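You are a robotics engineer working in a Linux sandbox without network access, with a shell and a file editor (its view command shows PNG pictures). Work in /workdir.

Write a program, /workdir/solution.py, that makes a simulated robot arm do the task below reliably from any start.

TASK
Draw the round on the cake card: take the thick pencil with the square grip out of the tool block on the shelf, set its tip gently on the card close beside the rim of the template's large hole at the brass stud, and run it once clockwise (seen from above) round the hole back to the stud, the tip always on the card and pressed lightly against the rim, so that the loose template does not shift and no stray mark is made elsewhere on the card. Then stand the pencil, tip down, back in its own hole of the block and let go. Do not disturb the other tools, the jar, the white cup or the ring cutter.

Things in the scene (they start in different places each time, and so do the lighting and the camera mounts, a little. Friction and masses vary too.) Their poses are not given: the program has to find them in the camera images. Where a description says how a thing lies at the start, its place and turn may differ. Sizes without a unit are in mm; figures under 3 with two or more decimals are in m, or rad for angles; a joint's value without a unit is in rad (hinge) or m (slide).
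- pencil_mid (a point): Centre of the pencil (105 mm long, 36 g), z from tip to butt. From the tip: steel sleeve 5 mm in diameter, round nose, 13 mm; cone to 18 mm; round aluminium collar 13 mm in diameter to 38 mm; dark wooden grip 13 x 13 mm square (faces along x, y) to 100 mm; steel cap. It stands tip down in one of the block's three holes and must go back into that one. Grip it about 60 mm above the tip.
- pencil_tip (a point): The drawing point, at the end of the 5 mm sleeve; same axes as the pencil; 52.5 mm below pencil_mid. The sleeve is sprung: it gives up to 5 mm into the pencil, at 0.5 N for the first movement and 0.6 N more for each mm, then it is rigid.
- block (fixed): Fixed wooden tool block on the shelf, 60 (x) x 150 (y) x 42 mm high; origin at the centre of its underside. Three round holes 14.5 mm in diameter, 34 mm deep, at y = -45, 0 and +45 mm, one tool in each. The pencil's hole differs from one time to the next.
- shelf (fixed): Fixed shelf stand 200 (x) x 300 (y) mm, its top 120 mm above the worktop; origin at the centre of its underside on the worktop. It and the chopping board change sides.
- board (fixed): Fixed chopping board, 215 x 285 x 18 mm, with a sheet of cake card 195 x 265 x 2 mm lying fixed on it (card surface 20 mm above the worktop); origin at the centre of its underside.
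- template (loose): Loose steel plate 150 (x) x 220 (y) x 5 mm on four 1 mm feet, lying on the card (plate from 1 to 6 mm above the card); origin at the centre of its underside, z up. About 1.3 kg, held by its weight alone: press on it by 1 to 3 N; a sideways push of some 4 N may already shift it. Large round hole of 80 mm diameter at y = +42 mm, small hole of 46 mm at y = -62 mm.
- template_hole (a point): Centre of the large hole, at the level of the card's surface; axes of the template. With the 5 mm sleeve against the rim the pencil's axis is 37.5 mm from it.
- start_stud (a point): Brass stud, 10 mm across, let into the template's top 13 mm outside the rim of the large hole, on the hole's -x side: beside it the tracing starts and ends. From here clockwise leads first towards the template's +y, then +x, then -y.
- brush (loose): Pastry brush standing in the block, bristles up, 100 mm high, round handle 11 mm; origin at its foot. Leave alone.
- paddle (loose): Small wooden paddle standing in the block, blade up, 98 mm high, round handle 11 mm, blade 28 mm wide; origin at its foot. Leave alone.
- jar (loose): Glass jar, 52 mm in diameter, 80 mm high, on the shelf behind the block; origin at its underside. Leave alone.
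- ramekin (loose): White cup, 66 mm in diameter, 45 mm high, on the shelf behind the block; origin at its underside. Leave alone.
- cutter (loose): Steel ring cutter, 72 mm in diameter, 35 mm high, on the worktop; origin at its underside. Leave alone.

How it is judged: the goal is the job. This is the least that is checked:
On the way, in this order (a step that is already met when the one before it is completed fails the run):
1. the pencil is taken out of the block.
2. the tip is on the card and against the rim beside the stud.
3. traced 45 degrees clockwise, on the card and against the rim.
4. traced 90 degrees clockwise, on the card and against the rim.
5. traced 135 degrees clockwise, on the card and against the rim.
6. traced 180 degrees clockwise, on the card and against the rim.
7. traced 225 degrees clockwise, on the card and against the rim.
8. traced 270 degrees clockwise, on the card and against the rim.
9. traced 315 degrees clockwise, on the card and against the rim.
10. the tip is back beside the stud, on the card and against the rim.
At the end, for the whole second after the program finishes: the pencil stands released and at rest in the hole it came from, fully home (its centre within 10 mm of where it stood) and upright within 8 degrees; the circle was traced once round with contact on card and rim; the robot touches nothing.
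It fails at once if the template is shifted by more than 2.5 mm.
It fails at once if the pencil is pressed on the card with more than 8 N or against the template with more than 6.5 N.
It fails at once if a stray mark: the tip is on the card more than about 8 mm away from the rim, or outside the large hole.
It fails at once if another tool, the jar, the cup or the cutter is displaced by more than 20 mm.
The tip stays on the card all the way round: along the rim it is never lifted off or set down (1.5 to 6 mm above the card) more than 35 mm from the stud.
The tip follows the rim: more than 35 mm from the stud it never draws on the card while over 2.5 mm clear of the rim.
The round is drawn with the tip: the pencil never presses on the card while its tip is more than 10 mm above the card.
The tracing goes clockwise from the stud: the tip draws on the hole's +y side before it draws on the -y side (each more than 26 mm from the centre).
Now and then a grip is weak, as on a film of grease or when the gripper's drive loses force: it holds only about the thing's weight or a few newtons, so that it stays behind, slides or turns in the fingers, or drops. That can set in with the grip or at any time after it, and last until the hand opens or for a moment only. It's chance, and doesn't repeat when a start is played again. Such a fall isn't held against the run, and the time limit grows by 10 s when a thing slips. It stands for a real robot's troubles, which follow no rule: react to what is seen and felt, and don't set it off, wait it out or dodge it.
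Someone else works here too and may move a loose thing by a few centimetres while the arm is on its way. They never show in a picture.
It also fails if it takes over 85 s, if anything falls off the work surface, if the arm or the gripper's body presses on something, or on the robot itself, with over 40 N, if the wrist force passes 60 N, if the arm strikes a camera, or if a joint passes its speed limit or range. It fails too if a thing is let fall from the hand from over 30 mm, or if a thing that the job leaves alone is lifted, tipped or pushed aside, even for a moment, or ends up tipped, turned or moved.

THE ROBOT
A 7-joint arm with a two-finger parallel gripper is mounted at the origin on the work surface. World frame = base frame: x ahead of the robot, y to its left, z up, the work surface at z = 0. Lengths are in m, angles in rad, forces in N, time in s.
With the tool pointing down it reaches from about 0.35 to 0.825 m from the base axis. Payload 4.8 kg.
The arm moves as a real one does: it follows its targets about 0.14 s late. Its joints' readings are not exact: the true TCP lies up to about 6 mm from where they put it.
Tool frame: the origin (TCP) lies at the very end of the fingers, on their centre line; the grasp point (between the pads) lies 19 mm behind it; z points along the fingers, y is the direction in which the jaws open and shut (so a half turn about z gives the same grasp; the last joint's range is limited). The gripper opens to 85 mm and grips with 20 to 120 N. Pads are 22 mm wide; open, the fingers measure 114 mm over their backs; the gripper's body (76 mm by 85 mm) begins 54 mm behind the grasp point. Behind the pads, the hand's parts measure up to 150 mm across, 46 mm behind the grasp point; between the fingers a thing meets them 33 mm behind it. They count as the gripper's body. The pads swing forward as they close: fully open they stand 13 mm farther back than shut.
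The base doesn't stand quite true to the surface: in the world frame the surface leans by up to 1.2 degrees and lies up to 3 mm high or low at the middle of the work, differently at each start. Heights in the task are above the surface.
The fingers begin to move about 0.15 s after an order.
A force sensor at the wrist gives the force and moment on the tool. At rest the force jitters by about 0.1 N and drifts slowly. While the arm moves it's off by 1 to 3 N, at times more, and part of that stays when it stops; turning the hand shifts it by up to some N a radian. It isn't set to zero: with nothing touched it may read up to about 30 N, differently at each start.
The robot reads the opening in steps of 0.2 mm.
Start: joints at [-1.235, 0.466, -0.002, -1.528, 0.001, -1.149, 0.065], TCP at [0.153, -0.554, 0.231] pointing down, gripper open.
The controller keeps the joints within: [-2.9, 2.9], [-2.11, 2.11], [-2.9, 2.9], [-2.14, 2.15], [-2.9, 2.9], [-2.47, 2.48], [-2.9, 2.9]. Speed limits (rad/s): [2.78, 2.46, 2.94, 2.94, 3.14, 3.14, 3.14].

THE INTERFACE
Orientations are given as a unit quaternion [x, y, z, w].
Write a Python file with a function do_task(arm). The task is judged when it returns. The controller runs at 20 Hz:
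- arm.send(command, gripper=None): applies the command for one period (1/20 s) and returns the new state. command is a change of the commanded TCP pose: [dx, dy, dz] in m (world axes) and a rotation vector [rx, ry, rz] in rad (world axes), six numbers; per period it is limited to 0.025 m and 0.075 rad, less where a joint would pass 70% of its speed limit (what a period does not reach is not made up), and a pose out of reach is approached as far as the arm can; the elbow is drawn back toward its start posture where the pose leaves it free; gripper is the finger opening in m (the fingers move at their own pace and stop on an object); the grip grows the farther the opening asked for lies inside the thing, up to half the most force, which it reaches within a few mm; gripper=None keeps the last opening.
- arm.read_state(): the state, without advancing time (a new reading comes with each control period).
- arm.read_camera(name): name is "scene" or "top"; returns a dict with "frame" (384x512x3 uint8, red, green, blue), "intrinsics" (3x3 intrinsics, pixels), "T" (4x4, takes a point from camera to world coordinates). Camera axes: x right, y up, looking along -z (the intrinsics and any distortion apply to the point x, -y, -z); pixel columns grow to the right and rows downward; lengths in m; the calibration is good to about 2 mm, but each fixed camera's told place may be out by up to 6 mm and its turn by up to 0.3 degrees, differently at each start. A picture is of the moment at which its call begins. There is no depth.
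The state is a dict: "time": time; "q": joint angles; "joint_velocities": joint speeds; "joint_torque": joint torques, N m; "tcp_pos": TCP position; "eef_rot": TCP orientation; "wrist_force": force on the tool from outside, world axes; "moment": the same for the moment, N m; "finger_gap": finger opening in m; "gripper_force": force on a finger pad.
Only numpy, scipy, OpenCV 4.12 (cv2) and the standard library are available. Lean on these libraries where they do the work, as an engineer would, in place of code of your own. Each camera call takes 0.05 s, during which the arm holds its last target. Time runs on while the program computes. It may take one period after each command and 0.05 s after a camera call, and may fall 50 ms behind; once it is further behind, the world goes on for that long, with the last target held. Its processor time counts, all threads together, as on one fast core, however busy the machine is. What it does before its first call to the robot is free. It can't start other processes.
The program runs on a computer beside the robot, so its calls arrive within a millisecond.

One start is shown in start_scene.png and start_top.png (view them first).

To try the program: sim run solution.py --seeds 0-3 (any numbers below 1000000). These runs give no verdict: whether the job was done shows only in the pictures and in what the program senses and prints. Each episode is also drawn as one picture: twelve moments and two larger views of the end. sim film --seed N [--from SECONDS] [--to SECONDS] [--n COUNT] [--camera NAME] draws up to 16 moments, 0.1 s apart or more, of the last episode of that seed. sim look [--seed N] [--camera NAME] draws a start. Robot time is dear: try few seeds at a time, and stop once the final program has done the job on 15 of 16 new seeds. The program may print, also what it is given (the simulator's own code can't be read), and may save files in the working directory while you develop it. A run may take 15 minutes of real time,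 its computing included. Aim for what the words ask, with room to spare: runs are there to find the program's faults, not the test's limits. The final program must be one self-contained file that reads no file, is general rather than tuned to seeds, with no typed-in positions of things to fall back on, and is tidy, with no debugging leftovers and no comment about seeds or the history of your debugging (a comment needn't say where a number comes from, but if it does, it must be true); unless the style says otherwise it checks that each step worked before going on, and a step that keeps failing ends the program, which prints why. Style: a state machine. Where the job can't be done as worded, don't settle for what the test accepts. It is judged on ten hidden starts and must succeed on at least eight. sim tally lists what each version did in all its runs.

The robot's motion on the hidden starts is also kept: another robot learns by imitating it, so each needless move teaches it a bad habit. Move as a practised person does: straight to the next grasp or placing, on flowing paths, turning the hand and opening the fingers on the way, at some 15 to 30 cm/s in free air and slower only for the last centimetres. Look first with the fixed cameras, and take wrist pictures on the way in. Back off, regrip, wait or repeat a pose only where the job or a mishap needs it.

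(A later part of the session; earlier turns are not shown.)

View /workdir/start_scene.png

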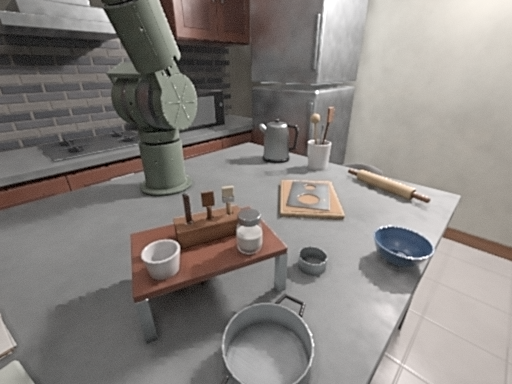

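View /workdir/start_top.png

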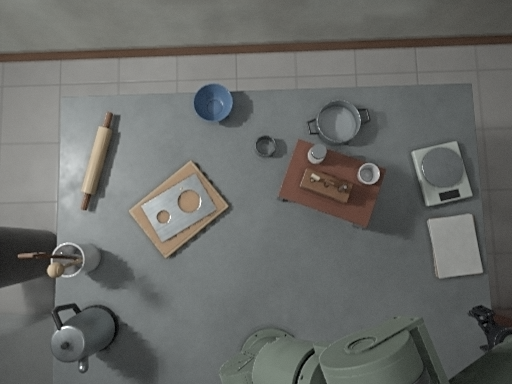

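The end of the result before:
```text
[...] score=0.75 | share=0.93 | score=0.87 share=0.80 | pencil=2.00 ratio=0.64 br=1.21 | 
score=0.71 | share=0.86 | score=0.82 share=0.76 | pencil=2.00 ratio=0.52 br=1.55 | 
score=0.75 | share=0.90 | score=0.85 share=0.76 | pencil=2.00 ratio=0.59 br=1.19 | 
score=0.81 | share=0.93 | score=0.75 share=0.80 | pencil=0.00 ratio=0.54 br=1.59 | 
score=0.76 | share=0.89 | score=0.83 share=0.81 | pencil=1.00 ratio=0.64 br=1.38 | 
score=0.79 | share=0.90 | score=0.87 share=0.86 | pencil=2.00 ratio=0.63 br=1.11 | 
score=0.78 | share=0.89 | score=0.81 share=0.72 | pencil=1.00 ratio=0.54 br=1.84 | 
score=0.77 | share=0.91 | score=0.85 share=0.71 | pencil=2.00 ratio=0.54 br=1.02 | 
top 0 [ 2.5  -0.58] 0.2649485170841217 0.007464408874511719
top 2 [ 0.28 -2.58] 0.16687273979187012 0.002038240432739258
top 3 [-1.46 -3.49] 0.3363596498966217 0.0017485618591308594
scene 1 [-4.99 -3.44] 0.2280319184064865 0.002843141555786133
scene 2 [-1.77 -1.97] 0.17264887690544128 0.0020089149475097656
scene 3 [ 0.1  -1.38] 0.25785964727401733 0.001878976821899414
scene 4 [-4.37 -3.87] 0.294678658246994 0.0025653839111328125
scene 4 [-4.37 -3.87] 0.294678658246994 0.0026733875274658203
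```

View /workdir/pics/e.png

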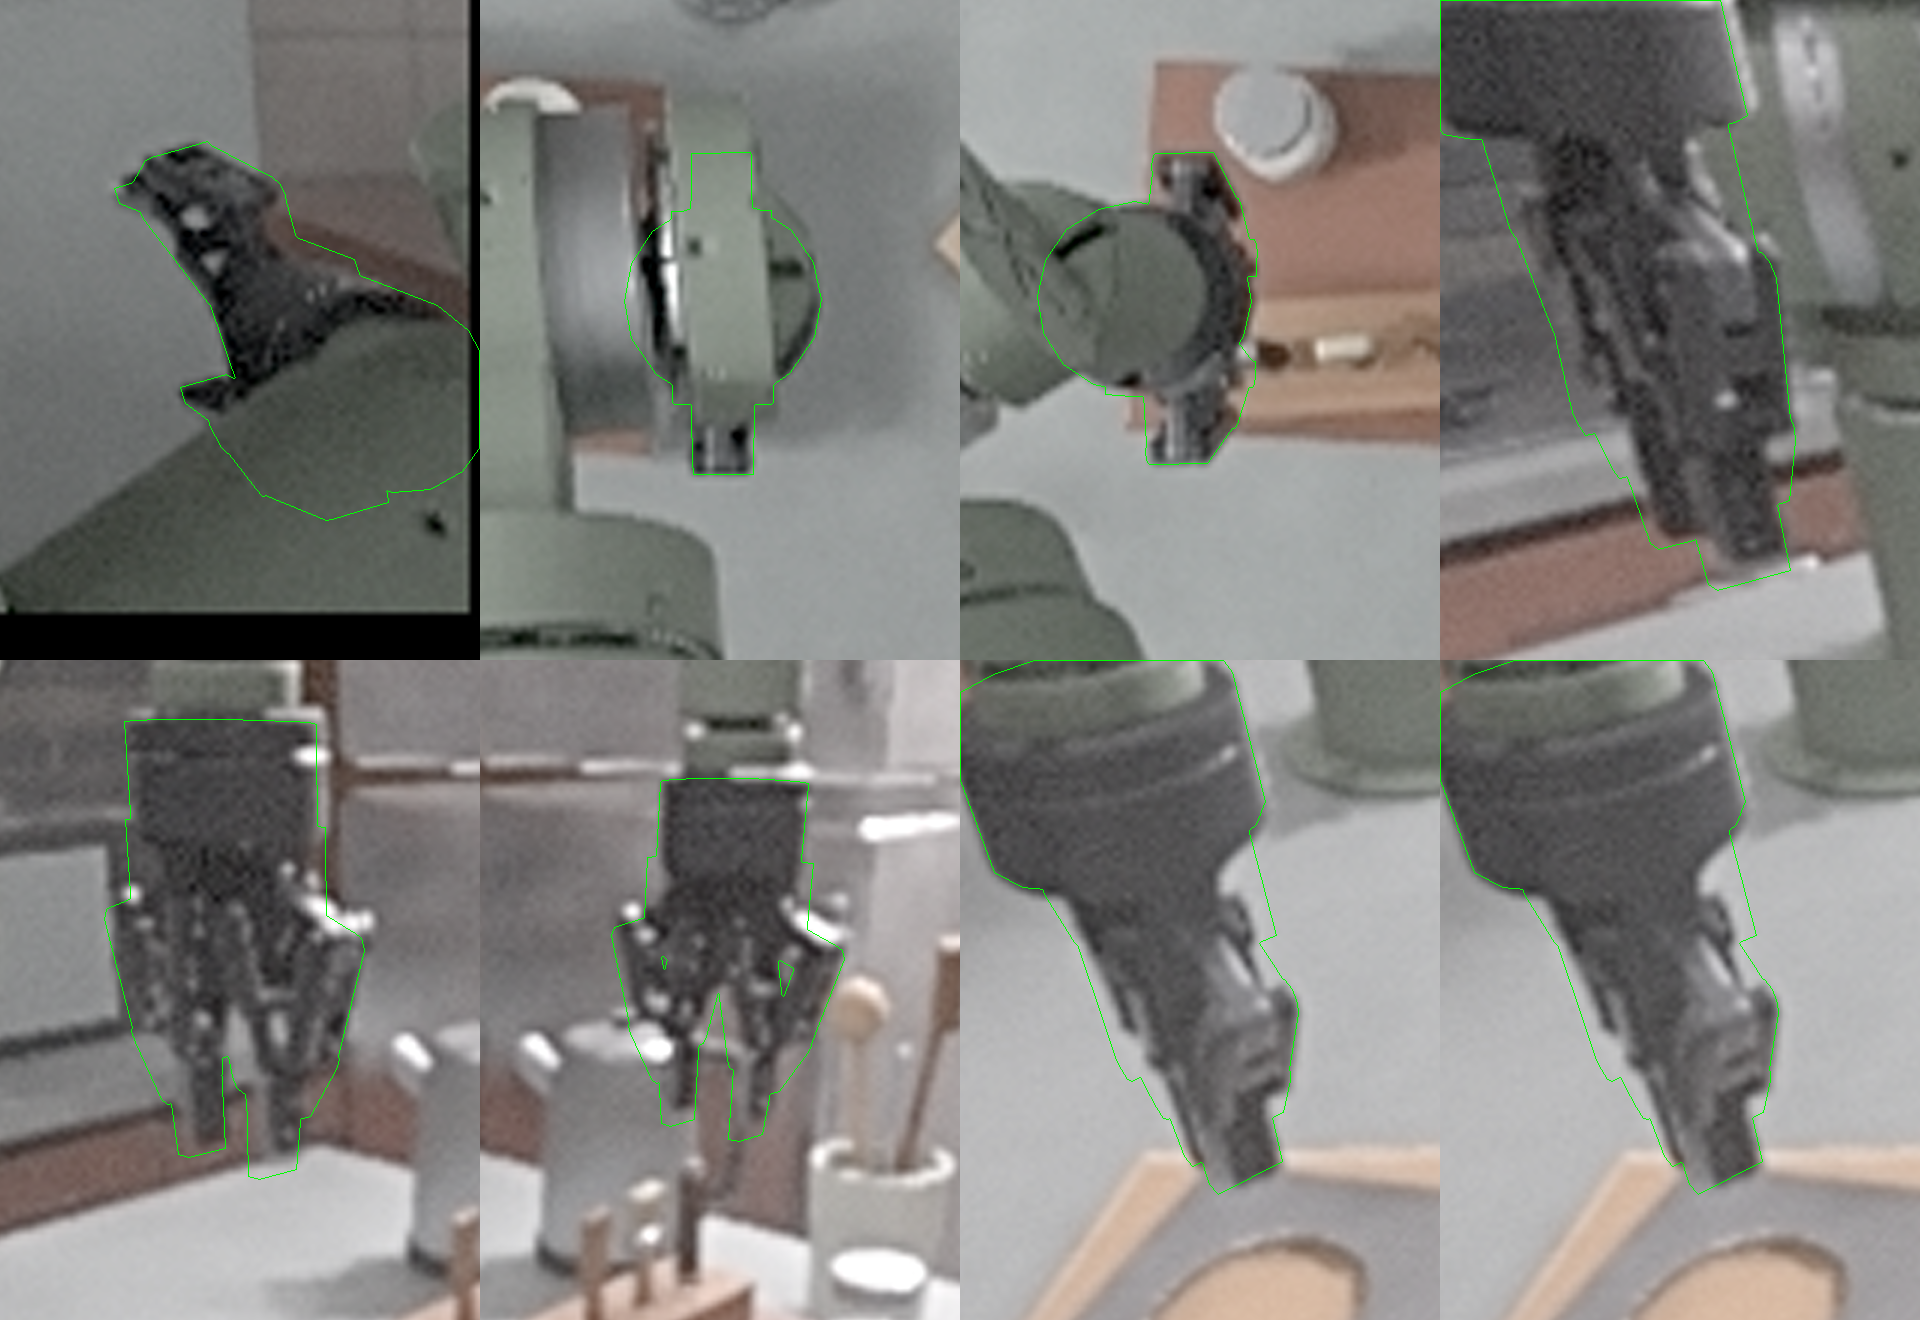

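```bash
cd /workdir; cat > id1.py <<'E'
import pickle,numpy as np,cv2
from plot import plot
from kin import *
np.set_printoptions(precision=3,suppress=True,linewidth=200)
log,pics=pickle.load(open('data/ex1.pkl','rb'))
g=lambda k:np.array([l[k] for l in log])
t=g('time');q=g('q');q0=q[0]
N=[];
for x in q:
    n=np.linalg.svd(fk(x)[2])[2][-1]; N.append(n*np.sign(n[2]))
N=np.array(N); a=((q-q0)*N).sum(1); b=(g('joint_velocities')*N).sum(1)
print(N[-1],N[170]); 
m=(t>9)&(t<23); print('k',-(a[m]@b[m])/(a[m]@a[m]))
plot(t,[('n.(q-q0)',a),('n.qd',b),('q',q[:,[2,4]])],'pics/p.png')
E
python3 id1.py
```

View /workdir/pics/p.png

```text
[-0.42  -0.169  0.634 -0.225 -0.463  0.047  0.354] [-0.551 -0.172  0.716 -0.212 -0.244  0.021  0.224]
k 0.018282265146002504
```

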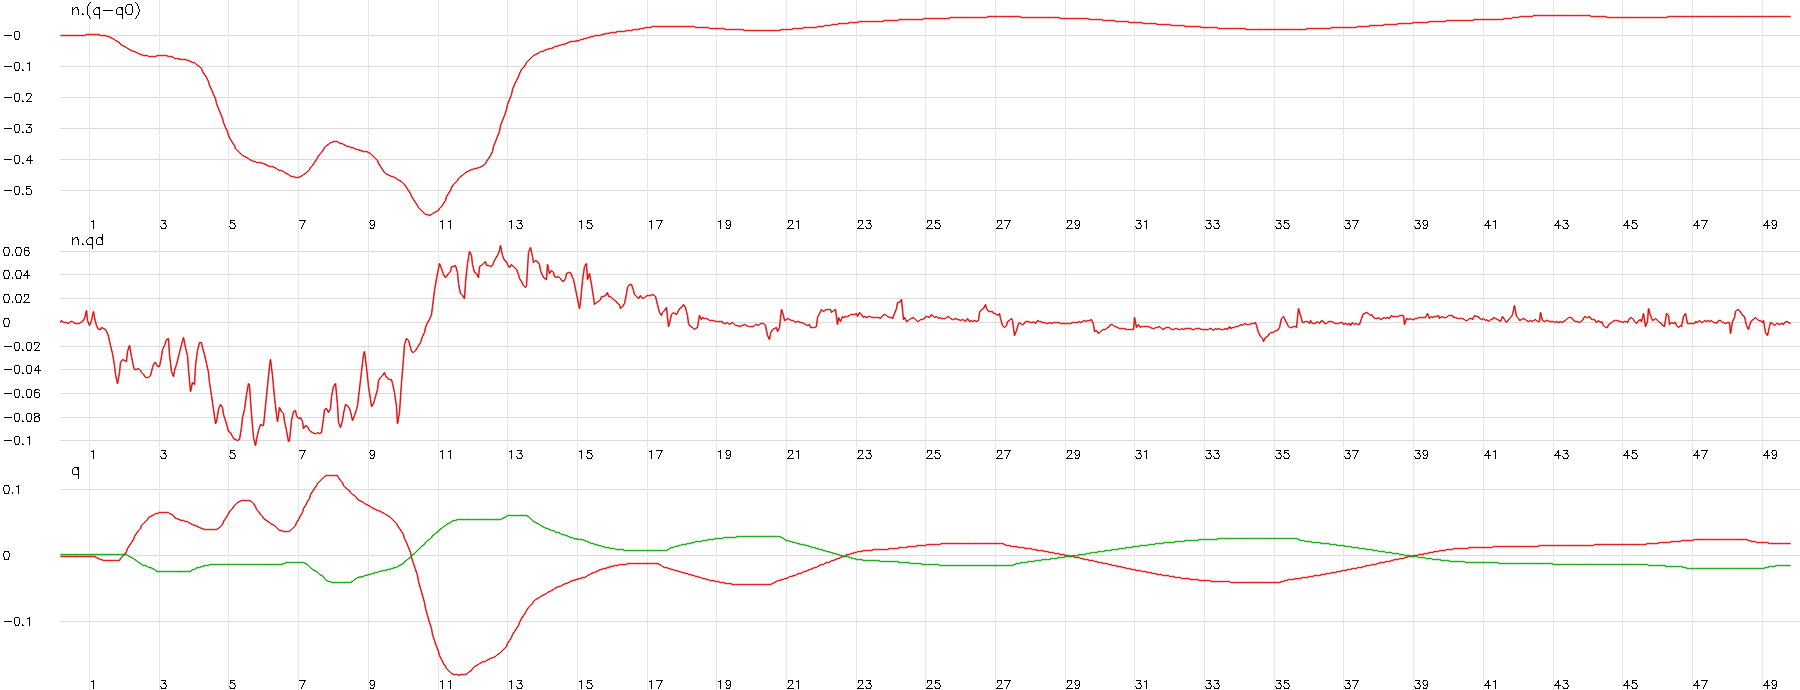

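```bash
cd /workdir; cat >> id1.py <<'E'
from scipy.ndimage import gaussian_filter1d as gf
X=N*(q0-q); 
Xs=gf(X,8,axis=0); bs=gf(np.roll(b,-2),8)
w=np.linalg.lstsq(Xs,bs,rcond=None)[0]; print(w,np.std(Xs@w-bs),bs.std())
qd=gf(N*g('joint_velocities'),8,axis=0)
for cols in ([2],[2,4],[1,2,3,4,5],[1,2,3]):
    w=np.linalg.lstsq(Xs[:,cols],bs,rcond=None)[0]; print(cols,w,np.std(Xs[:,cols]@w-bs))
w=np.linalg.lstsq(Xs,bs,rcond=None)[0]
plot(t,[('n.qd',np.c_[bs,Xs@w]),('q',Xs)],'pics/p.png')
E
python3 id1.py
```

```text
[-0.42  -0.169  0.634 -0.225 -0.463  0.047  0.354] [-0.551 -0.172  0.716 -0.212 -0.244  0.021  0.224]
k 0.018282265146002504
[0.012 0.901 0.641 0.294 0.248 1.563 0.017] 0.0029894293134119176 0.028325486540601373
[2] [0.648] 0.01768505487447963
[2, 4] [ 0.917 -1.467] 0.01637911197757432
[1, 2, 3, 4, 5] [0.733 0.634 0.367 0.246 1.252] 0.0030657797249700612
[1, 2, 3] [0.396 0.672 0.666] 0.0034340953558280596
```

```bash
cd /workdir; cat > id2.py <<'E'
import pickle,numpy as np,cv2
from plot import plot
from kin import *
from scipy.optimize import least_squares
np.set_printoptions(precision=3,suppress=True,linewidth=200)
log,pics=pickle.load(open('data/ex1.pkl','rb'))
log=[l for l in log if l['time']>14.1]
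g=lambda k:np.array([l[k] for l in log])
t=g('time');q=g('q');c=g('cmd');q0=np.array([-1.235, 0.466, -0.002, -1.528, 0.001, -1.149, 0.065]); tau=g('joint_torque'); qd=g('joint_velocities')
Js=[fk(x)[2] for x in q]; Jp=[np.linalg.pinv(J) for J in Js]
def sim(w):
    x=q[0].copy();o=[x]
    for i in range(1,len(t)):
        x=x+Jp[i]@np.r_[c[i]-c[i-1],0,0,0]+(np.eye(7)-Jp[i]@Js[i])@(w*(q0-x))*(t[i]-t[i-1]); o.append(x)
    return np.array(o)
def res(w):
    x=sim(w); e=(x[:-3]*.3+x[1:-2]*.7)-q[3:]; return (e-np.median(e,0)).ravel()*1e3
for name,f,x0 in (('uni',lambda w:w[0]*np.array([0,1,1,1,1,1,0]),[.5]),('all',lambda w:w,[0,.5,.5,.5,.5,.5,0])):
    r=least_squares(lambda w:res(f(w)),x0,loss='cauchy',f_scale=.5); print(name,r.x,np.median(abs(r.fun)))
    if name=='uni': qc=sim(f(r.x))
P=[]
for j in range(7):
    # torque change against delayed target, angle and speed
    n=len(t); S=lambda a,k:a[6-k:n-k]
    d=lambda a:np.r_[0,np.diff(a)]
    e=np.interp(t-.115,t,qc[:,j])-q[:,j]
    from scipy.ndimage import median_filter
    e=e-median_filter(e,161,mode='reflect')
    X=np.stack([S(d(qc[:,j]),k) for k in range(5)]+[S(d(q[:,j]),0),S(d(qd[:,j]),0),(S(e,0)+S(e,1))*.025],1)
    y=S(d(tau[:,j]),0); w=np.linalg.lstsq(X,y,rcond=None)[0]
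    mv=abs(qd[:,j])>.008
    fr=np.linalg.lstsq(np.c_[np.sign(qd[:,j]),qd[:,j],np.ones(n),c[:,:2]][mv],tau[mv,j],rcond=None)[0]
    print(j+1,w.round(0),'Kp',w[:5].sum().round(),'res',np.std(X@w-y).round(2),y.std().round(2),'fric',fr[:2])
    P.append(e)
plot(t,[('e%d'%(j+1),np.c_[P[j]*1e3,(tau[:,j]-tau[:,j].mean())/tau[:,j].std()*3]) for j in range(7)],'pics/p.png',H=180)
E
python3 id2.py
```

View /workdir/pics/p.png

```text
uni [0.523] 0.39749538550918306
all [ 0.025  0.257  0.021  0.699  1.316 -0.43   0.026] 0.3153194640019841
1 [ 1665.  2152.   990.   372.   290. -5631.  -338. 18988.] Kp 5469.0 res 0.5 1.47 fric [21.348 22.002]
2 [ 1763.  4603.  1764.  -479.   114. -7888.  -464. 26347.] Kp 7765.0 res 0.71 2.84 fric [32.735 42.091]
3 [ 2238.   273.   437.   526.   630. -4230.  -131. 14316.] Kp 4104.0 res 0.3 0.78 fric [ 13.647 -10.08 ]
4 [  383.  2208.   759.   262.   198. -3827.  -153. 12728.] Kp 3810.0 res 0.5 1.91 fric [22.583 21.159]
5 [  858.    -9.   166.   211.   270. -1549.   -35.  6040.] Kp 1495.0 res 0.08 0.4 fric [7.574 4.958]
6 [   52.   604.   323.   189.   228. -1405.   -24.  4690.] Kp 1396.0 res 0.08 0.45 fric [5.716 3.026]
7 [  18.  149.  107.   53.   50. -382.   -2. 1286.] Kp 377.0 res 0.02 0.07 fric [0.717 0.23 ]
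```

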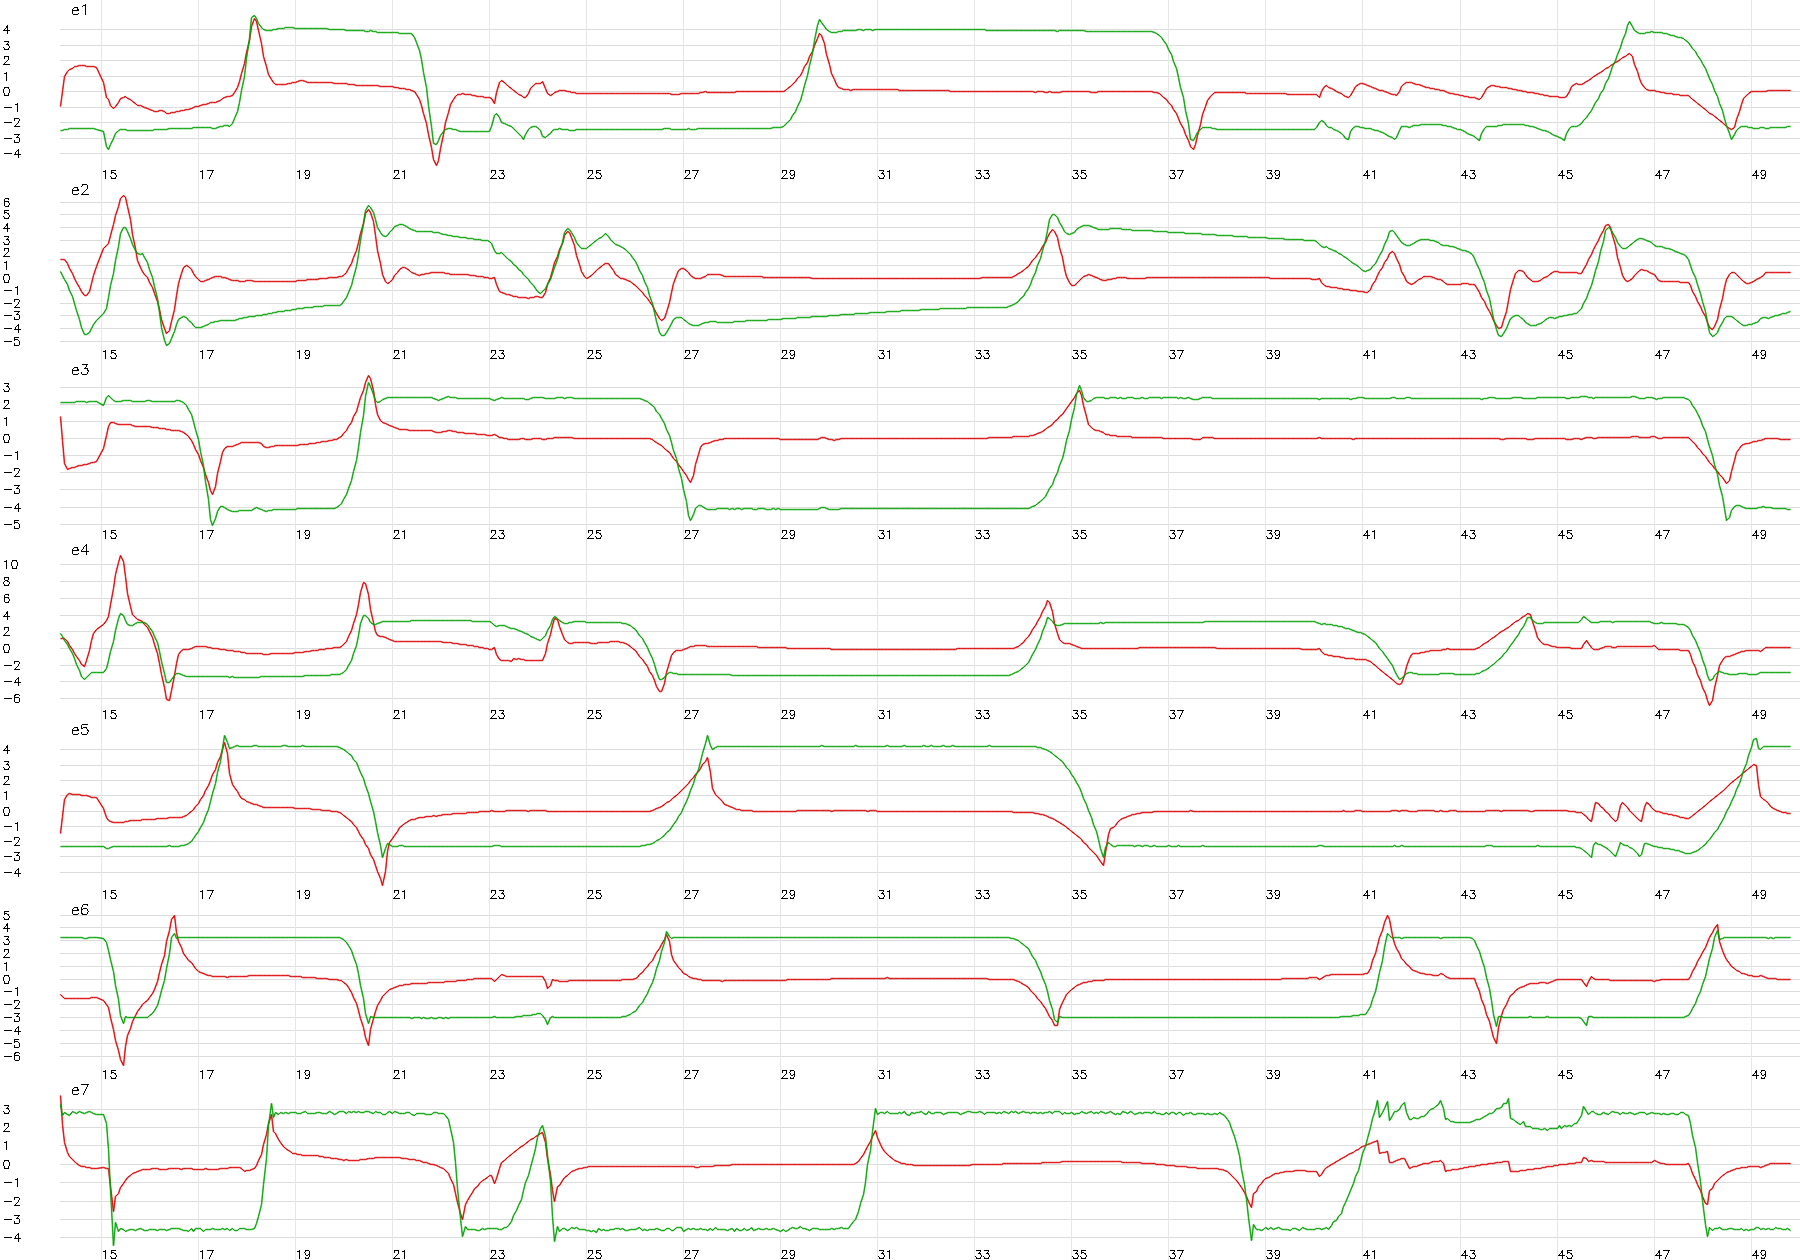

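```bash
cd /workdir; cat > p_est.py <<'E'


# ---------------------------------------------------------------- where things really are

JOINT_AXES = np.array([[0, 0, 1], [0, 1, 0], [0, 0, 1], [0, -1, 0], [0, 0, 1], [0, -1, 0], [0, 0, 1]])
LINKS = np.array([[0, 0, 0.347], [0, 0.1096, 0], [0, 0, 0.4634], [0, -0.0832, 0],
                  [0, 0, 0.4012], [0, -0.0638, 0], [0, 0, 0.3656]])


def arm_jacobian(q, point):
    """Motion and turn of a point carried by the hand, per unit turn of each joint."""
    frame, origin, origins, axes = np.eye(3), np.zeros(3), [], []
    for axis, offset, turn in zip(JOINT_AXES, LINKS, Rotation.from_rotvec(JOINT_AXES * q[:, None]).as_matrix()):
        origins.append(origin)
        axes.append(frame @ axis)
        frame = frame @ turn
        origin = origin + frame @ offset
    return np.vstack([np.cross(axes, point - np.array(origins)).T, np.transpose(axes)])


def hand_frame(state):
    return Rotation.from_quat(state["eef_rot"]).as_matrix()


class Survey:
    """Kalman filter over the errors of the cameras, the joints, the worktop and the things.

    A point is a pair (nominal place, matrix): its true place is nominal + matrix @ errors.
    """

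    SPREAD = {
        "top": [0.003] * 3 + [0.003] * 3,
        "scene": [0.003] * 3 + [0.003] * 3,
        "joints": [0.0025] * 7,
        "worktop": [0.002, 0.012, 0.012],
        "shelf": [0.03] * 2,
        "socket": [0.03] * 2,
        "hole": [0.03] * 2,
        "tip": [0.01, 0.0004, 0.01],
    }

    def __init__(self):
        ends = np.cumsum([len(s) for s in self.SPREAD.values()])
        self.index = {name: slice(end - len(s), end) for (name, s), end in zip(self.SPREAD.items(), ends)}
        self.errors = np.zeros(ends[-1])
        self.cov = np.diag(np.concatenate(list(self.SPREAD.values())) ** 2)

    def forget(self, name):
        part = self.index[name]
        self.errors[part] = self.cov[part] = self.cov[:, part] = 0
        self.cov[part, part] = np.diag(np.square(self.SPREAD[name]))

    def on_worktop(self, name, place):
        x, y, z = place
        matrix = np.zeros((3, len(self.errors)))
        matrix[:2, self.index[name]] = np.eye(2)
        matrix[:, self.index["worktop"]] = [[0, -z, 0], [0, 0, -z], [1, x - WORK_CENTRE[0], y - WORK_CENTRE[1]]]
        return np.array(place, float), matrix

    def on_hand(self, state, offset, pencil=False):
        frame = hand_frame(state)
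        place = state["tcp_pos"] + frame @ offset
        matrix = np.zeros((3, len(self.errors)))
        matrix[:, self.index["joints"]] = arm_jacobian(state["q"], place)[:3]
        if pencil:
            matrix[:, self.index["tip"]] = frame
        return place, matrix

    def as_seen(self, view, point):
        """The point as it lies for the camera's told pose."""
        place, matrix = point[0], point[1].copy()
        matrix[:, self.index[view.name]] -= np.c_[np.eye(3), np.cross(np.eye(3), place - view.pos).T]
        return place, matrix

    def place(self, point):
        return point[0] + point[1] @ self.errors

    def update(self, matrix, miss, noise, gate=4.0):
        """Take in that matrix @ errors is off by miss; refuse it if that is past belief."""
        spread = matrix @ self.cov @ matrix.T + np.diag(np.broadcast_to(noise, miss.shape) ** 2)
        DBG(miss=miss*(1 if np.max(noise)>.05 else 1e3), sig=np.sqrt(miss @ np.linalg.solve(spread, miss)))
        if miss @ np.linalg.solve(spread, miss) > gate ** 2:
            return False
        gain = np.linalg.solve(spread, matrix @ self.cov).T
        self.errors += gain @ miss
        self.cov -= gain @ spread @ gain.T
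        return True

    def saw(self, view, point, pixel, noise):
        point = self.as_seen(view, point)
        place = self.place(point)
        return self.update(view.pixel_jacobian(place) @ point[1], pixel - view.project(place), noise)

    def coincide(self, a, b, noise):
        return self.update(a[1] - b[1], self.place(b) - self.place(a), noise)
E
cat > p_mot.py <<'E'


# ---------------------------------------------------------------- motion

PERIOD, LAG = 0.05, 0.115
UP = np.array([0.0, 0.0, 1.0])
# A joint that reverses stands still until its servo has wound through the friction. FRICTION is
# the servo error (rad) that matches each joint's friction, WIND_TIME the servo's integral time.
FRICTION = np.array([3.8, 4.1, 3.2, 5.9, 4.7, 4.1, 0]) * 1e-3
WIND_TIME = 0.3
ELBOW_PULL = 0.52 * np.array([0, 1, 1, 1, 1, 1, 0])


class Robot:
    """Follows poses closely, by cancelling joint friction, and reads contact forces."""

    def __init__(self, arm):
        self.arm = arm
        self.state = arm.read_state()
        self.posture = self.state["q"].copy()
        self.pos = self.state["tcp_pos"].copy()
        self.rot = Rotation.from_quat(self.state["eef_rot"])
        self.sent_pos, self.sent_rot = self.pos, self.rot
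        self.trail = collections.deque([(self.time, *self.pos)], 8)
        self.trim = np.zeros(3)
        self.direction, self.wound = np.zeros(7), np.zeros(7)
        self.wrenches = collections.deque(maxlen=10)
        self.zero = np.zeros(6)

    @property
    def time(self):
        return self.state["time"]

    def step(self, pos=None, rot=None, gap=None):
        pos = self.pos if pos is None else np.array(pos)
        rot = self.rot if rot is None else rot
        periods = max(1, round((self.arm.read_state()["time"] - self.time) / PERIOD) + 1)
        jacobian = arm_jacobian(self.state["q"], self.state["tcp_pos"])
        free = np.linalg.svd(jacobian)[2][-1]
        turn = np.linalg.pinv(jacobian) @ np.r_[pos - self.pos, (rot * self.rot.inv()).as_rotvec()]
        turn += free * (free @ (ELBOW_PULL * (self.posture - self.state["q"]))) * PERIOD
        self.direction = np.clip(self.direction + turn / 2e-4, -1, 1)
        kick = FRICTION * (self.direction - self.wound)
        kick[6] = np.clip(-(free @ kick) / free[6], -0.02, 0.02)
        self.wound += (self.direction - self.wound) * (1 - np.exp(-PERIOD / WIND_TIME))
        kick = jacobian @ kick
        move = limited(pos + self.trim + kick[:3] - self.sent_pos, 0.0245)
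        spin = limited((Rotation.from_rotvec(kick[3:]) * rot * self.sent_rot.inv()).as_rotvec(), 0.07)
        self.sent_pos, self.sent_rot = self.sent_pos + move, Rotation.from_rotvec(spin) * self.sent_rot
        self.pos, self.rot = pos, rot
        self.state = self.arm.send(np.r_[move, spin], gap)
        self.trail.append((self.time, *pos))
        self.wrenches.append(np.r_[self.state["wrist_force"], self.state["moment"]])
        TRACE(self)

    def due_pos(self):
        """Where the hand should be by now, given how late it follows."""
        trail = np.array(self.trail)
        return np.array([np.interp(self.time - LAG, trail[:, 0], trail[:, k]) for k in (1, 2, 3)])

    def settle_trim(self):
        """Take out the small offset that the commanded pose gathers on fast moves."""
        self.trim += 0.1 * limited(self.due_pos() - self.state["tcp_pos"], 0.001)

    def tare(self):
        self.zero = np.mean(self.wrenches, 0)

    def wrench(self, samples=1):
        return np.mean(list(self.wrenches)[-samples:], 0) - self.zero

    def look(self, name):
        """A picture and the arm's state at that moment."""
        state = self.arm.read_state()
        return View(self.arm.read_camera(name), name), state


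def limited(vector, length):
    return vector * min(1.0, length / (np.linalg.norm(vector) + 1e-12))


def smoothstep(u):
    u = np.clip(u, 0, 1)
    return u * u * (3 - 2 * u)


def pointing_down(yaw):
    """Hand pointing down, its jaws closing along the horizontal direction yaw."""
    return Rotation.from_euler("xz", [np.pi, yaw - np.pi / 2])


class Route:
    """A timed path through corner points, each rounded off over its given length."""

    def __init__(self, corners, roundings, first=(0, 0), last=(0, 0), start_speed=0.0, end_speed=0.0):
        """first and last are (length, speed limit) of the careful stretches at the two ends."""
        corners = np.array(corners)
        u = np.linspace(0, 1, 30)[:, None]
        pieces = [corners[:1]]
        for before, corner, after, rounding in zip(corners, corners[1:], corners[2:], roundings):
            a = corner + limited((before - corner) * (0.5 if len(pieces) > 1 else 1), rounding[0])
            b = corner + limited((after - corner) * (0.5 if len(pieces) < len(roundings) else 1), rounding[1])
            pieces.append((1 - u) ** 2 * a + 2 * u * (1 - u) * corner + u ** 2 * b)
        line = np.vstack(pieces + [corners[-1:]])
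        along = np.r_[0, np.cumsum(np.linalg.norm(np.diff(line, axis=0), axis=1) + 1e-9)]
        s, ds = np.linspace(0, along[-1], 400, retstep=True)
        self.points = np.stack([np.interp(s, along, line[:, k]) for k in range(3)], 1)
        tangent = np.gradient(gaussian_filter1d(self.points, 2, axis=0, mode="nearest"), axis=0)
        tangent /= np.linalg.norm(tangent, axis=1, keepdims=True) + 1e-12
        bend = np.linalg.norm(np.gradient(tangent, ds, axis=0), axis=1)
        cap = np.minimum(TRAVEL_SPEED, np.sqrt(0.8 / (bend + 1e-6)))
        cap[s < first[0]] = np.minimum(cap[s < first[0]], first[1])
        cap[s > s[-1] - last[0]] = np.minimum(cap[s > s[-1] - last[0]], last[1])
        cap[0], cap[-1] = start_speed, end_speed
        rise = 2 * ACCELERATION * s
        squared = np.minimum(np.minimum.accumulate(cap ** 2 - rise) + rise,
                             np.minimum.accumulate((cap ** 2 + rise)[::-1])[::-1] - rise)
        speed = np.sqrt(np.maximum(squared, 0))
        self.times = np.r_[0, np.cumsum(2 * ds / (speed[1:] + speed[:-1]))]
        self.duration = self.times[-1]

    def at(self, time):
        return np.array([np.interp(time, self.times, self.points[:, k]) for k in range(3)])

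TRAVEL_SPEED, ACCELERATION = 0.28, 0.5
E
sed -i 's/^import itertools/import collections\nimport itertools/; s/^from scipy.optimize/from scipy.ndimage import gaussian_filter1d\nfrom scipy.optimize/' p_head.py
python3 - <<'E'
s=open('/workdir/p_vision.py').read()
s=s.replace("def __init__(self, shot):\n","def __init__(self, shot, name):\n        self.name = name\n")
open('/workdir/p_vision.py','w').write(s)
s=open('/workdir/p_hand.py').read()
a=s.index('    tops = placed'); b=s.index('def cylinder')
s=s[:a]+'''    feet = placed([[0, y, SOCKET_FLOOR] for y in SOCKET_YS], block)
    patch = np.mgrid[-0.003:0.003:3j, -0.009:0.009:7j, 0.1:0.1:1j].reshape(3, -1).T
    brightness = sample(view.green, view.project(feet[:, None] + turned(patch, block[2]))).mean(1)
    shaft = np.outer(np.linspace(0.075, PENCIL_LENGTH, 7), [0, 0, 1])
    colour = sample(view.warmth(), view.project(feet[:, None] + shaft)).mean(1)
    pencil, paddle = sorted(np.argsort(brightness)[:2], key=lambda i: colour[i])
    DBG(pencil=pencil, ratio=colour[pencil] / colour[paddle], br=brightness.max() / np.median(brightness))
    return feet[pencil] if colour[pencil] < 0.85 * colour[paddle] else None


'''+s[b:]
open('/workdir/p_hand.py','w').write(s)
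E
cat > dev.py <<'E'

import pickle as _pk
_L=dict(steps=[],pics=[],dbg=[]); _tag=['']; _now=[0]
def DBG(**k): _L['dbg'].append((_now[0],k))
def TRACE(r): _L['steps'].append(dict(r.state,cmd=r.pos.copy(),due=r.due_pos(),zero=r.zero.copy(),tag=_tag[0],trim=r.trim.copy(),dirn=r.direction.copy()))
class _Arm:
    def __init__(s,a): s.a=a
    def read_state(s): return s.a.read_state()
    def send(s,*a): st=s.a.send(*a); _now[0]=st['time']; return st
    def read_camera(s,n):
        st=s.a.read_state(); d=s.a.read_camera(n); _L['pics'].append((n,d,st,_tag[0])); return d
_do=do_task
def do_task(arm):
    try: _do(_Arm(arm))
    finally:
        n='%08d'%int(abs(_L['pics'][0][1]['T'][0,3]*1e8)); _pk.dump(_L,open('data/r%s.pkl'%n,'wb')); print('LOG',n)
E
cat > run.sh <<'E'
#!/bin/bash
# run.sh main.py seeds
cat p_head.py p_vision.py p_hand.py p_est.py p_mot.py $1 dev.py > build.py
sim run build.py --seeds $2 > last.log 2>&1; cat last.log
python3 - <<'P'
import re,os
t=open('last.log').read()
for blk in re.split(r'(?m)^(?=seed \d+:)',t):
    m=re.match(r'seed (\d+):.*?LOG (\d+)',blk,re.S)
    if m: os.rename(f'data/r{m[2]}.pkl',f'data/run{m[1]}.pkl')
P
E
chmod +x run.sh
cat > ex2.py <<'E'

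def do_task(arm):
    np.set_printoptions(precision=2,suppress=True)
    r=Robot(arm); sv=Survey()
    top,_=r.look('top'); sc,_=r.look('scene')
    shelf=find_shelf(top); block=find_block(top,shelf); foot=find_socket(top,block); tp=find_template(top)
    P=lambda pose,z:np.r_[pose[:2],z]
    for name,z,a,b in (('hole',PLATE_MID,tp,find_template(sc,tp)),('shelf',SHELF_TOP,shelf,fit_shelf(sc,shelf))):
        pt=sv.on_worktop(name,P(a,z)); sv.saw(top,pt,top.project(P(a,z)),.25)
        if b is not None: sv.saw(sc,pt,sc.project(P(b,z)),.35 if name=='hole' else .7)
    sv.saw(top,sv.on_worktop('socket',P(foot,BLOCK_TOP)),top.project(P(foot,BLOCK_TOP)),.4)
    def sight(name):
        v,s=r.look(name); pt=sv.on_hand(s,[0,0,-.08]); pl=sv.place(sv.as_seen(v,pt)); R=hand_frame(s)
        sh,q=match_dark_shape(v,[(x+[0,0,.08])@R.T+pl for x in hand_shape(s['finger_gap'])],7)
        DBG(cam=name,q=q)
        if sh is not None and q>.15: sv.saw(v,pt,v.project(pl)+sh,1.0)
    def go(route,goal,rot,gap=None,cams=None):
        t0=r.time; r0=r.rot; w=(rot*r0.inv()).as_rotvec(); shift=np.zeros(3); k=0
        while True:
            t=r.arm.read_state()['time']+PERIOD-t0; k+=1
            name=cams(t,k) if cams else None
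            shift+=limited(.3*(goal()-route.points[-1]-shift),.001)
            r.step(route.at(t+(PERIOD/2 if name else 0))+shift,Rotation.from_rotvec(w*smoothstep(t/route.duration/.7))*r0,gap)
            if t>route.duration-.6: r.settle_trim()
            if name: sight(name)
            if t>route.duration: break
    def aim(point,off,pencil=False): return r.state['tcp_pos']+sv.place(point)-sv.place(sv.on_hand(r.state,off,pencil))
    r.step()
    rot=pointing_down(block[2]); H=.058
    grip=lambda:aim(sv.on_worktop('socket',foot+H*UP),[0,0,0])
    g=grip(); over=g+UP*.10; mid=(r.pos+over)/2; mid[:2]*=1/np.linalg.norm(mid[:2])*max(np.linalg.norm(mid[:2]),.47); mid[2]=over[2]
    route=Route([r.pos,mid,over,g],[(.3,.3),(.06,.035)],last=(.055,.06))
    _tag[0]='reach'
    go(route,grip,rot,.036,lambda t,k:('top','scene')[k//3%2] if k%3==0 and t>route.duration-2.6 else None)
    _tag[0]='close'
    for i in range(10): r.step()
    r.tare(); jaw=r.rot.apply([0,1,0])
    for i in range(40):
        f=r.wrench(2)[:3]@jaw
        r.step(r.pos+jaw*np.clip(np.sign(f)*max(abs(f)-.6,0)*1e-4,-3e-4,3e-4),None,max(.022-i*.0005,0) )
    print('gap',r.state['finger_gap'],r.state['gripper_force'],r.wrench(3), 'moved',(r.pos-grip())*1e3)
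    TIP=np.array([0,0,H]); sv.coincide(sv.on_hand(r.state,TIP,True),sv.on_worktop('socket',foot),.0008)
    print('tip',sv.errors[sv.index['tip']]*1e3)
    home=r.pos.copy()
    out=turned([-1,0,0],tp[2])
    spot=lambda:aim(sv.on_worktop('hole',P(tp,CARD+.012)+out*.0345),TIP,True)
    g=spot(); high=home+UP*.125; ov=np.r_[g[:2],high[2]]
    route=Route([r.pos,high,ov,g],[(.03,.08),(.08,.12)],first=(.035,.06),last=(.02,.04))
    _tag[0]='carry'
    go(route,spot,rot,None,lambda t,k:('top','scene')[k//4%2] if k%4==0 and t>.8 else None)
    for i in range(10): r.step()
    r.tare(); _tag[0]='down'
    for i in range(120):
        r.step(r.pos-UP*.00025)
        if r.wrench(2)[2]>1.2: break
    print('card',(r.state['tcp_pos']-spot())*1e3+[0,0,12]); _tag[0]='out'
    for i in range(100):
        r.step(r.pos+out*.00012)
        if -r.wrench(2)[:3]@out>2.5: break
    print('rim',(r.state['tcp_pos']-spot())@out*1e3-3); r.look('scene')
    for i in range(10): r.step()
    for i in range(20): r.step(r.pos-out*.00012)
    _tag[0]='air'
    for i in range(20): r.step(r.pos+UP*.001)
    c=r.pos-out*.0375
    for i in range(1,221):
        u=i/200; a=-2*np.pi*(u-.05 if u>.1 else u*u*5); r.step(c+.0375*turned(out,a))
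E
./run.sh ex2.py 0
cat > show.py <<'E'
import pickle,numpy as np,sys
from plot import plot
np.set_printoptions(precision=2,suppress=True,linewidth=200)
L=pickle.load(open(f'data/run{sys.argv[1]}.pkl','rb'))
t0,t1=(float(x) for x in sys.argv[2:4]) if len(sys.argv)>3 else (0,999)
S=[s for s in L['steps'] if t0<=s['time']<=t1]; g=lambda k:np.array([l[k] for l in S])
t=g('time'); tags=g('tag'); print([(round(t[i],2),str(tags[i])) for i in range(len(t)) if i==0 or tags[i]!=tags[i-1]])
z=g('zero'); z[(z==0).all(1)]=np.r_[S[0]['wrist_force'],S[0]['moment']]
if 'v' in sys.argv:
    for x,k in L['dbg']:
        if t0<=x<=t1: print('%.2f'%x,{a:(np.round(b,2).tolist() if not isinstance(b,str) else b) for a,b in k.items()})
p=g('tcp_pos')
plot(t,[('F',g('wrist_force')-z[:,:3]),('M',g('moment')-z[:,3:]),('err',((p-g('due'))*1e3).clip(-4,4)),('vel',np.gradient(p,t,axis=0)),('pos',(p-p[-1])*1e3),('gap,gf',np.c_[g('finger_gap').clip(0,.04)*1e3,g('gripper_force')])],'pics/p.png')
E
python3 show.py 0 0 99 v
```

View /workdir/pics/p.png

```text
seed 0: ran (31.71 s, 0.06 s of it while the program computed)
  peaks (forces smoothed over 0.04 s; joint_speed as a share of its limit): {'wrist_N': 9.62, 'joint_speed': 0.29}
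  printed:
    gap 0.012214 58.003708720207214 [ 0.77  0.62  0.6   0.07 -0.16  0.  ] moved [-3.02 -0.03  0.49]
    tip [-0.45 -0.1   0.23]
    card [-0.32  0.72 -2.09]
    rim -0.7610042371581716
    LOG 41746101
seed 0 drawn, picture: /workdir/pics/film_20_0.png
1 run
[(np.float64(0.21), ''), (np.float64(0.26), 'reach'), (np.float64(5.01), 'close'), (np.float64(7.51), 'carry'), (np.float64(12.86), 'down'), (np.float64(15.51), 'out'), (np.float64(18.46), 'air')]
0.00 {'score': 0.73}
0.00 {'share': 0.9}
0.00 {'score': 0.85, 'share': 0.83}
0.00 {'pencil': 2, 'ratio': 0.6200000047683716, 'br': 1.590000033378601}
0.00 {'score': 0.8, 'share': 1.0}
0.00 {'score': 0.87, 'share': 1.0}
0.00 {'share': 0.55}
0.00 {'miss': [0.0, 0.0], 'sig': 0.0}
0.00 {'miss': [-2.95, -1.67], 'sig': 1.29}
0.00 {'miss': [0.91, 0.98], 'sig': 0.14}
0.00 {'miss': [-0.17, -2.58], 'sig': 1.7}
0.00 {'miss': [0.38, 1.28], 'sig': 0.14}
2.46 {'cam': 'scene', 'q': 0.15}
2.66 {'cam': 'top', 'q': 0.0}
2.86 {'cam': 'scene', 'q': 0.16}
2.86 {'miss': [2.67, 0.54], 'sig': 1.66}
3.06 {'cam': 'top', 'q': 0.21}
3.06 {'miss': [1.28, -0.85], 'sig': 0.98}
3.26 {'cam': 'scene', 'q': 0.25}
3.26 {'miss': [-1.27, -0.16], 'sig': 1.07}
3.46 {'cam': 'top', 'q': 0.31}
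3.46 {'miss': [-0.49, -0.62], 'sig': 0.66}
3.66 {'cam': 'scene', 'q': 0.27}
3.66 {'miss': [-0.01, -0.43], 'sig': 0.38}
3.86 {'cam': 'top', 'q': 0.34}
3.86 {'miss': [-0.69, -0.55], 'sig': 0.76}
4.06 {'cam': 'scene', 'q': 0.24}
4.06 {'miss': [-0.31, 0.6], 'sig': 0.61}
4.26 {'cam': 'top', 'q': 0.33}
4.26 {'miss': [-0.36, -0.3], 'sig': 0.42}
4.46 {'cam': 'scene', 'q': 0.23}
4.46 {'miss': [-0.26, 0.03], 'sig': 0.24}
4.66 {'cam': 'top', 'q': 0.35}
4.66 {'miss': [-0.36, -0.28], 'sig': 0.42}
4.86 {'cam': 'scene', 'q': 0.18}
4.86 {'miss': [0.48, -2.8], 'sig': 2.66}
7.46 {'miss': [2.63, 0.61, -0.28], 'sig': 1.26}
8.46 {'cam': 'scene', 'q': 0.21}
8.46 {'miss': [-0.64, 0.71], 'sig': 0.9}
8.71 {'cam': 'top', 'q': 0.37}
8.71 {'miss': [-0.05, -0.25], 'sig': 0.24}
8.96 {'cam': 'scene', 'q': 0.23}
8.96 {'miss': [-0.31, -1.53], 'sig': 1.46}
9.21 {'cam': 'top', 'q': 0.34}
9.21 {'miss': [0.03, 0.08], 'sig': 0.08}
9.46 {'cam': 'scene', 'q': 0.0}
9.71 {'cam': 'top', 'q': 0.16}
9.71 {'miss': [1.74, 0.0], 'sig': 1.6}
9.96 {'cam': 'scene', 'q': 0.18}
9.96 {'miss': [-1.5, -4.84], 'sig': 4.52}
10.21 {'cam': 'top', 'q': 0.12}
10.46 {'cam': 'scene', 'q': 0.2}
10.46 {'miss': [-2.83, -0.78], 'sig': 2.19}
10.71 {'cam': 'top', 'q': 0.09}
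10.96 {'cam': 'scene', 'q': 0.18}
10.96 {'miss': [-2.99, 0.61], 'sig': 2.1}
11.21 {'cam': 'top', 'q': 0.06}
11.46 {'cam': 'scene', 'q': 0.0}
11.71 {'cam': 'top', 'q': 0.0}
11.96 {'cam': 'scene', 'q': 0.25}
11.96 {'miss': [-0.81, -2.91], 'sig': 2.5}
12.21 {'cam': 'top', 'q': 0.0}
```

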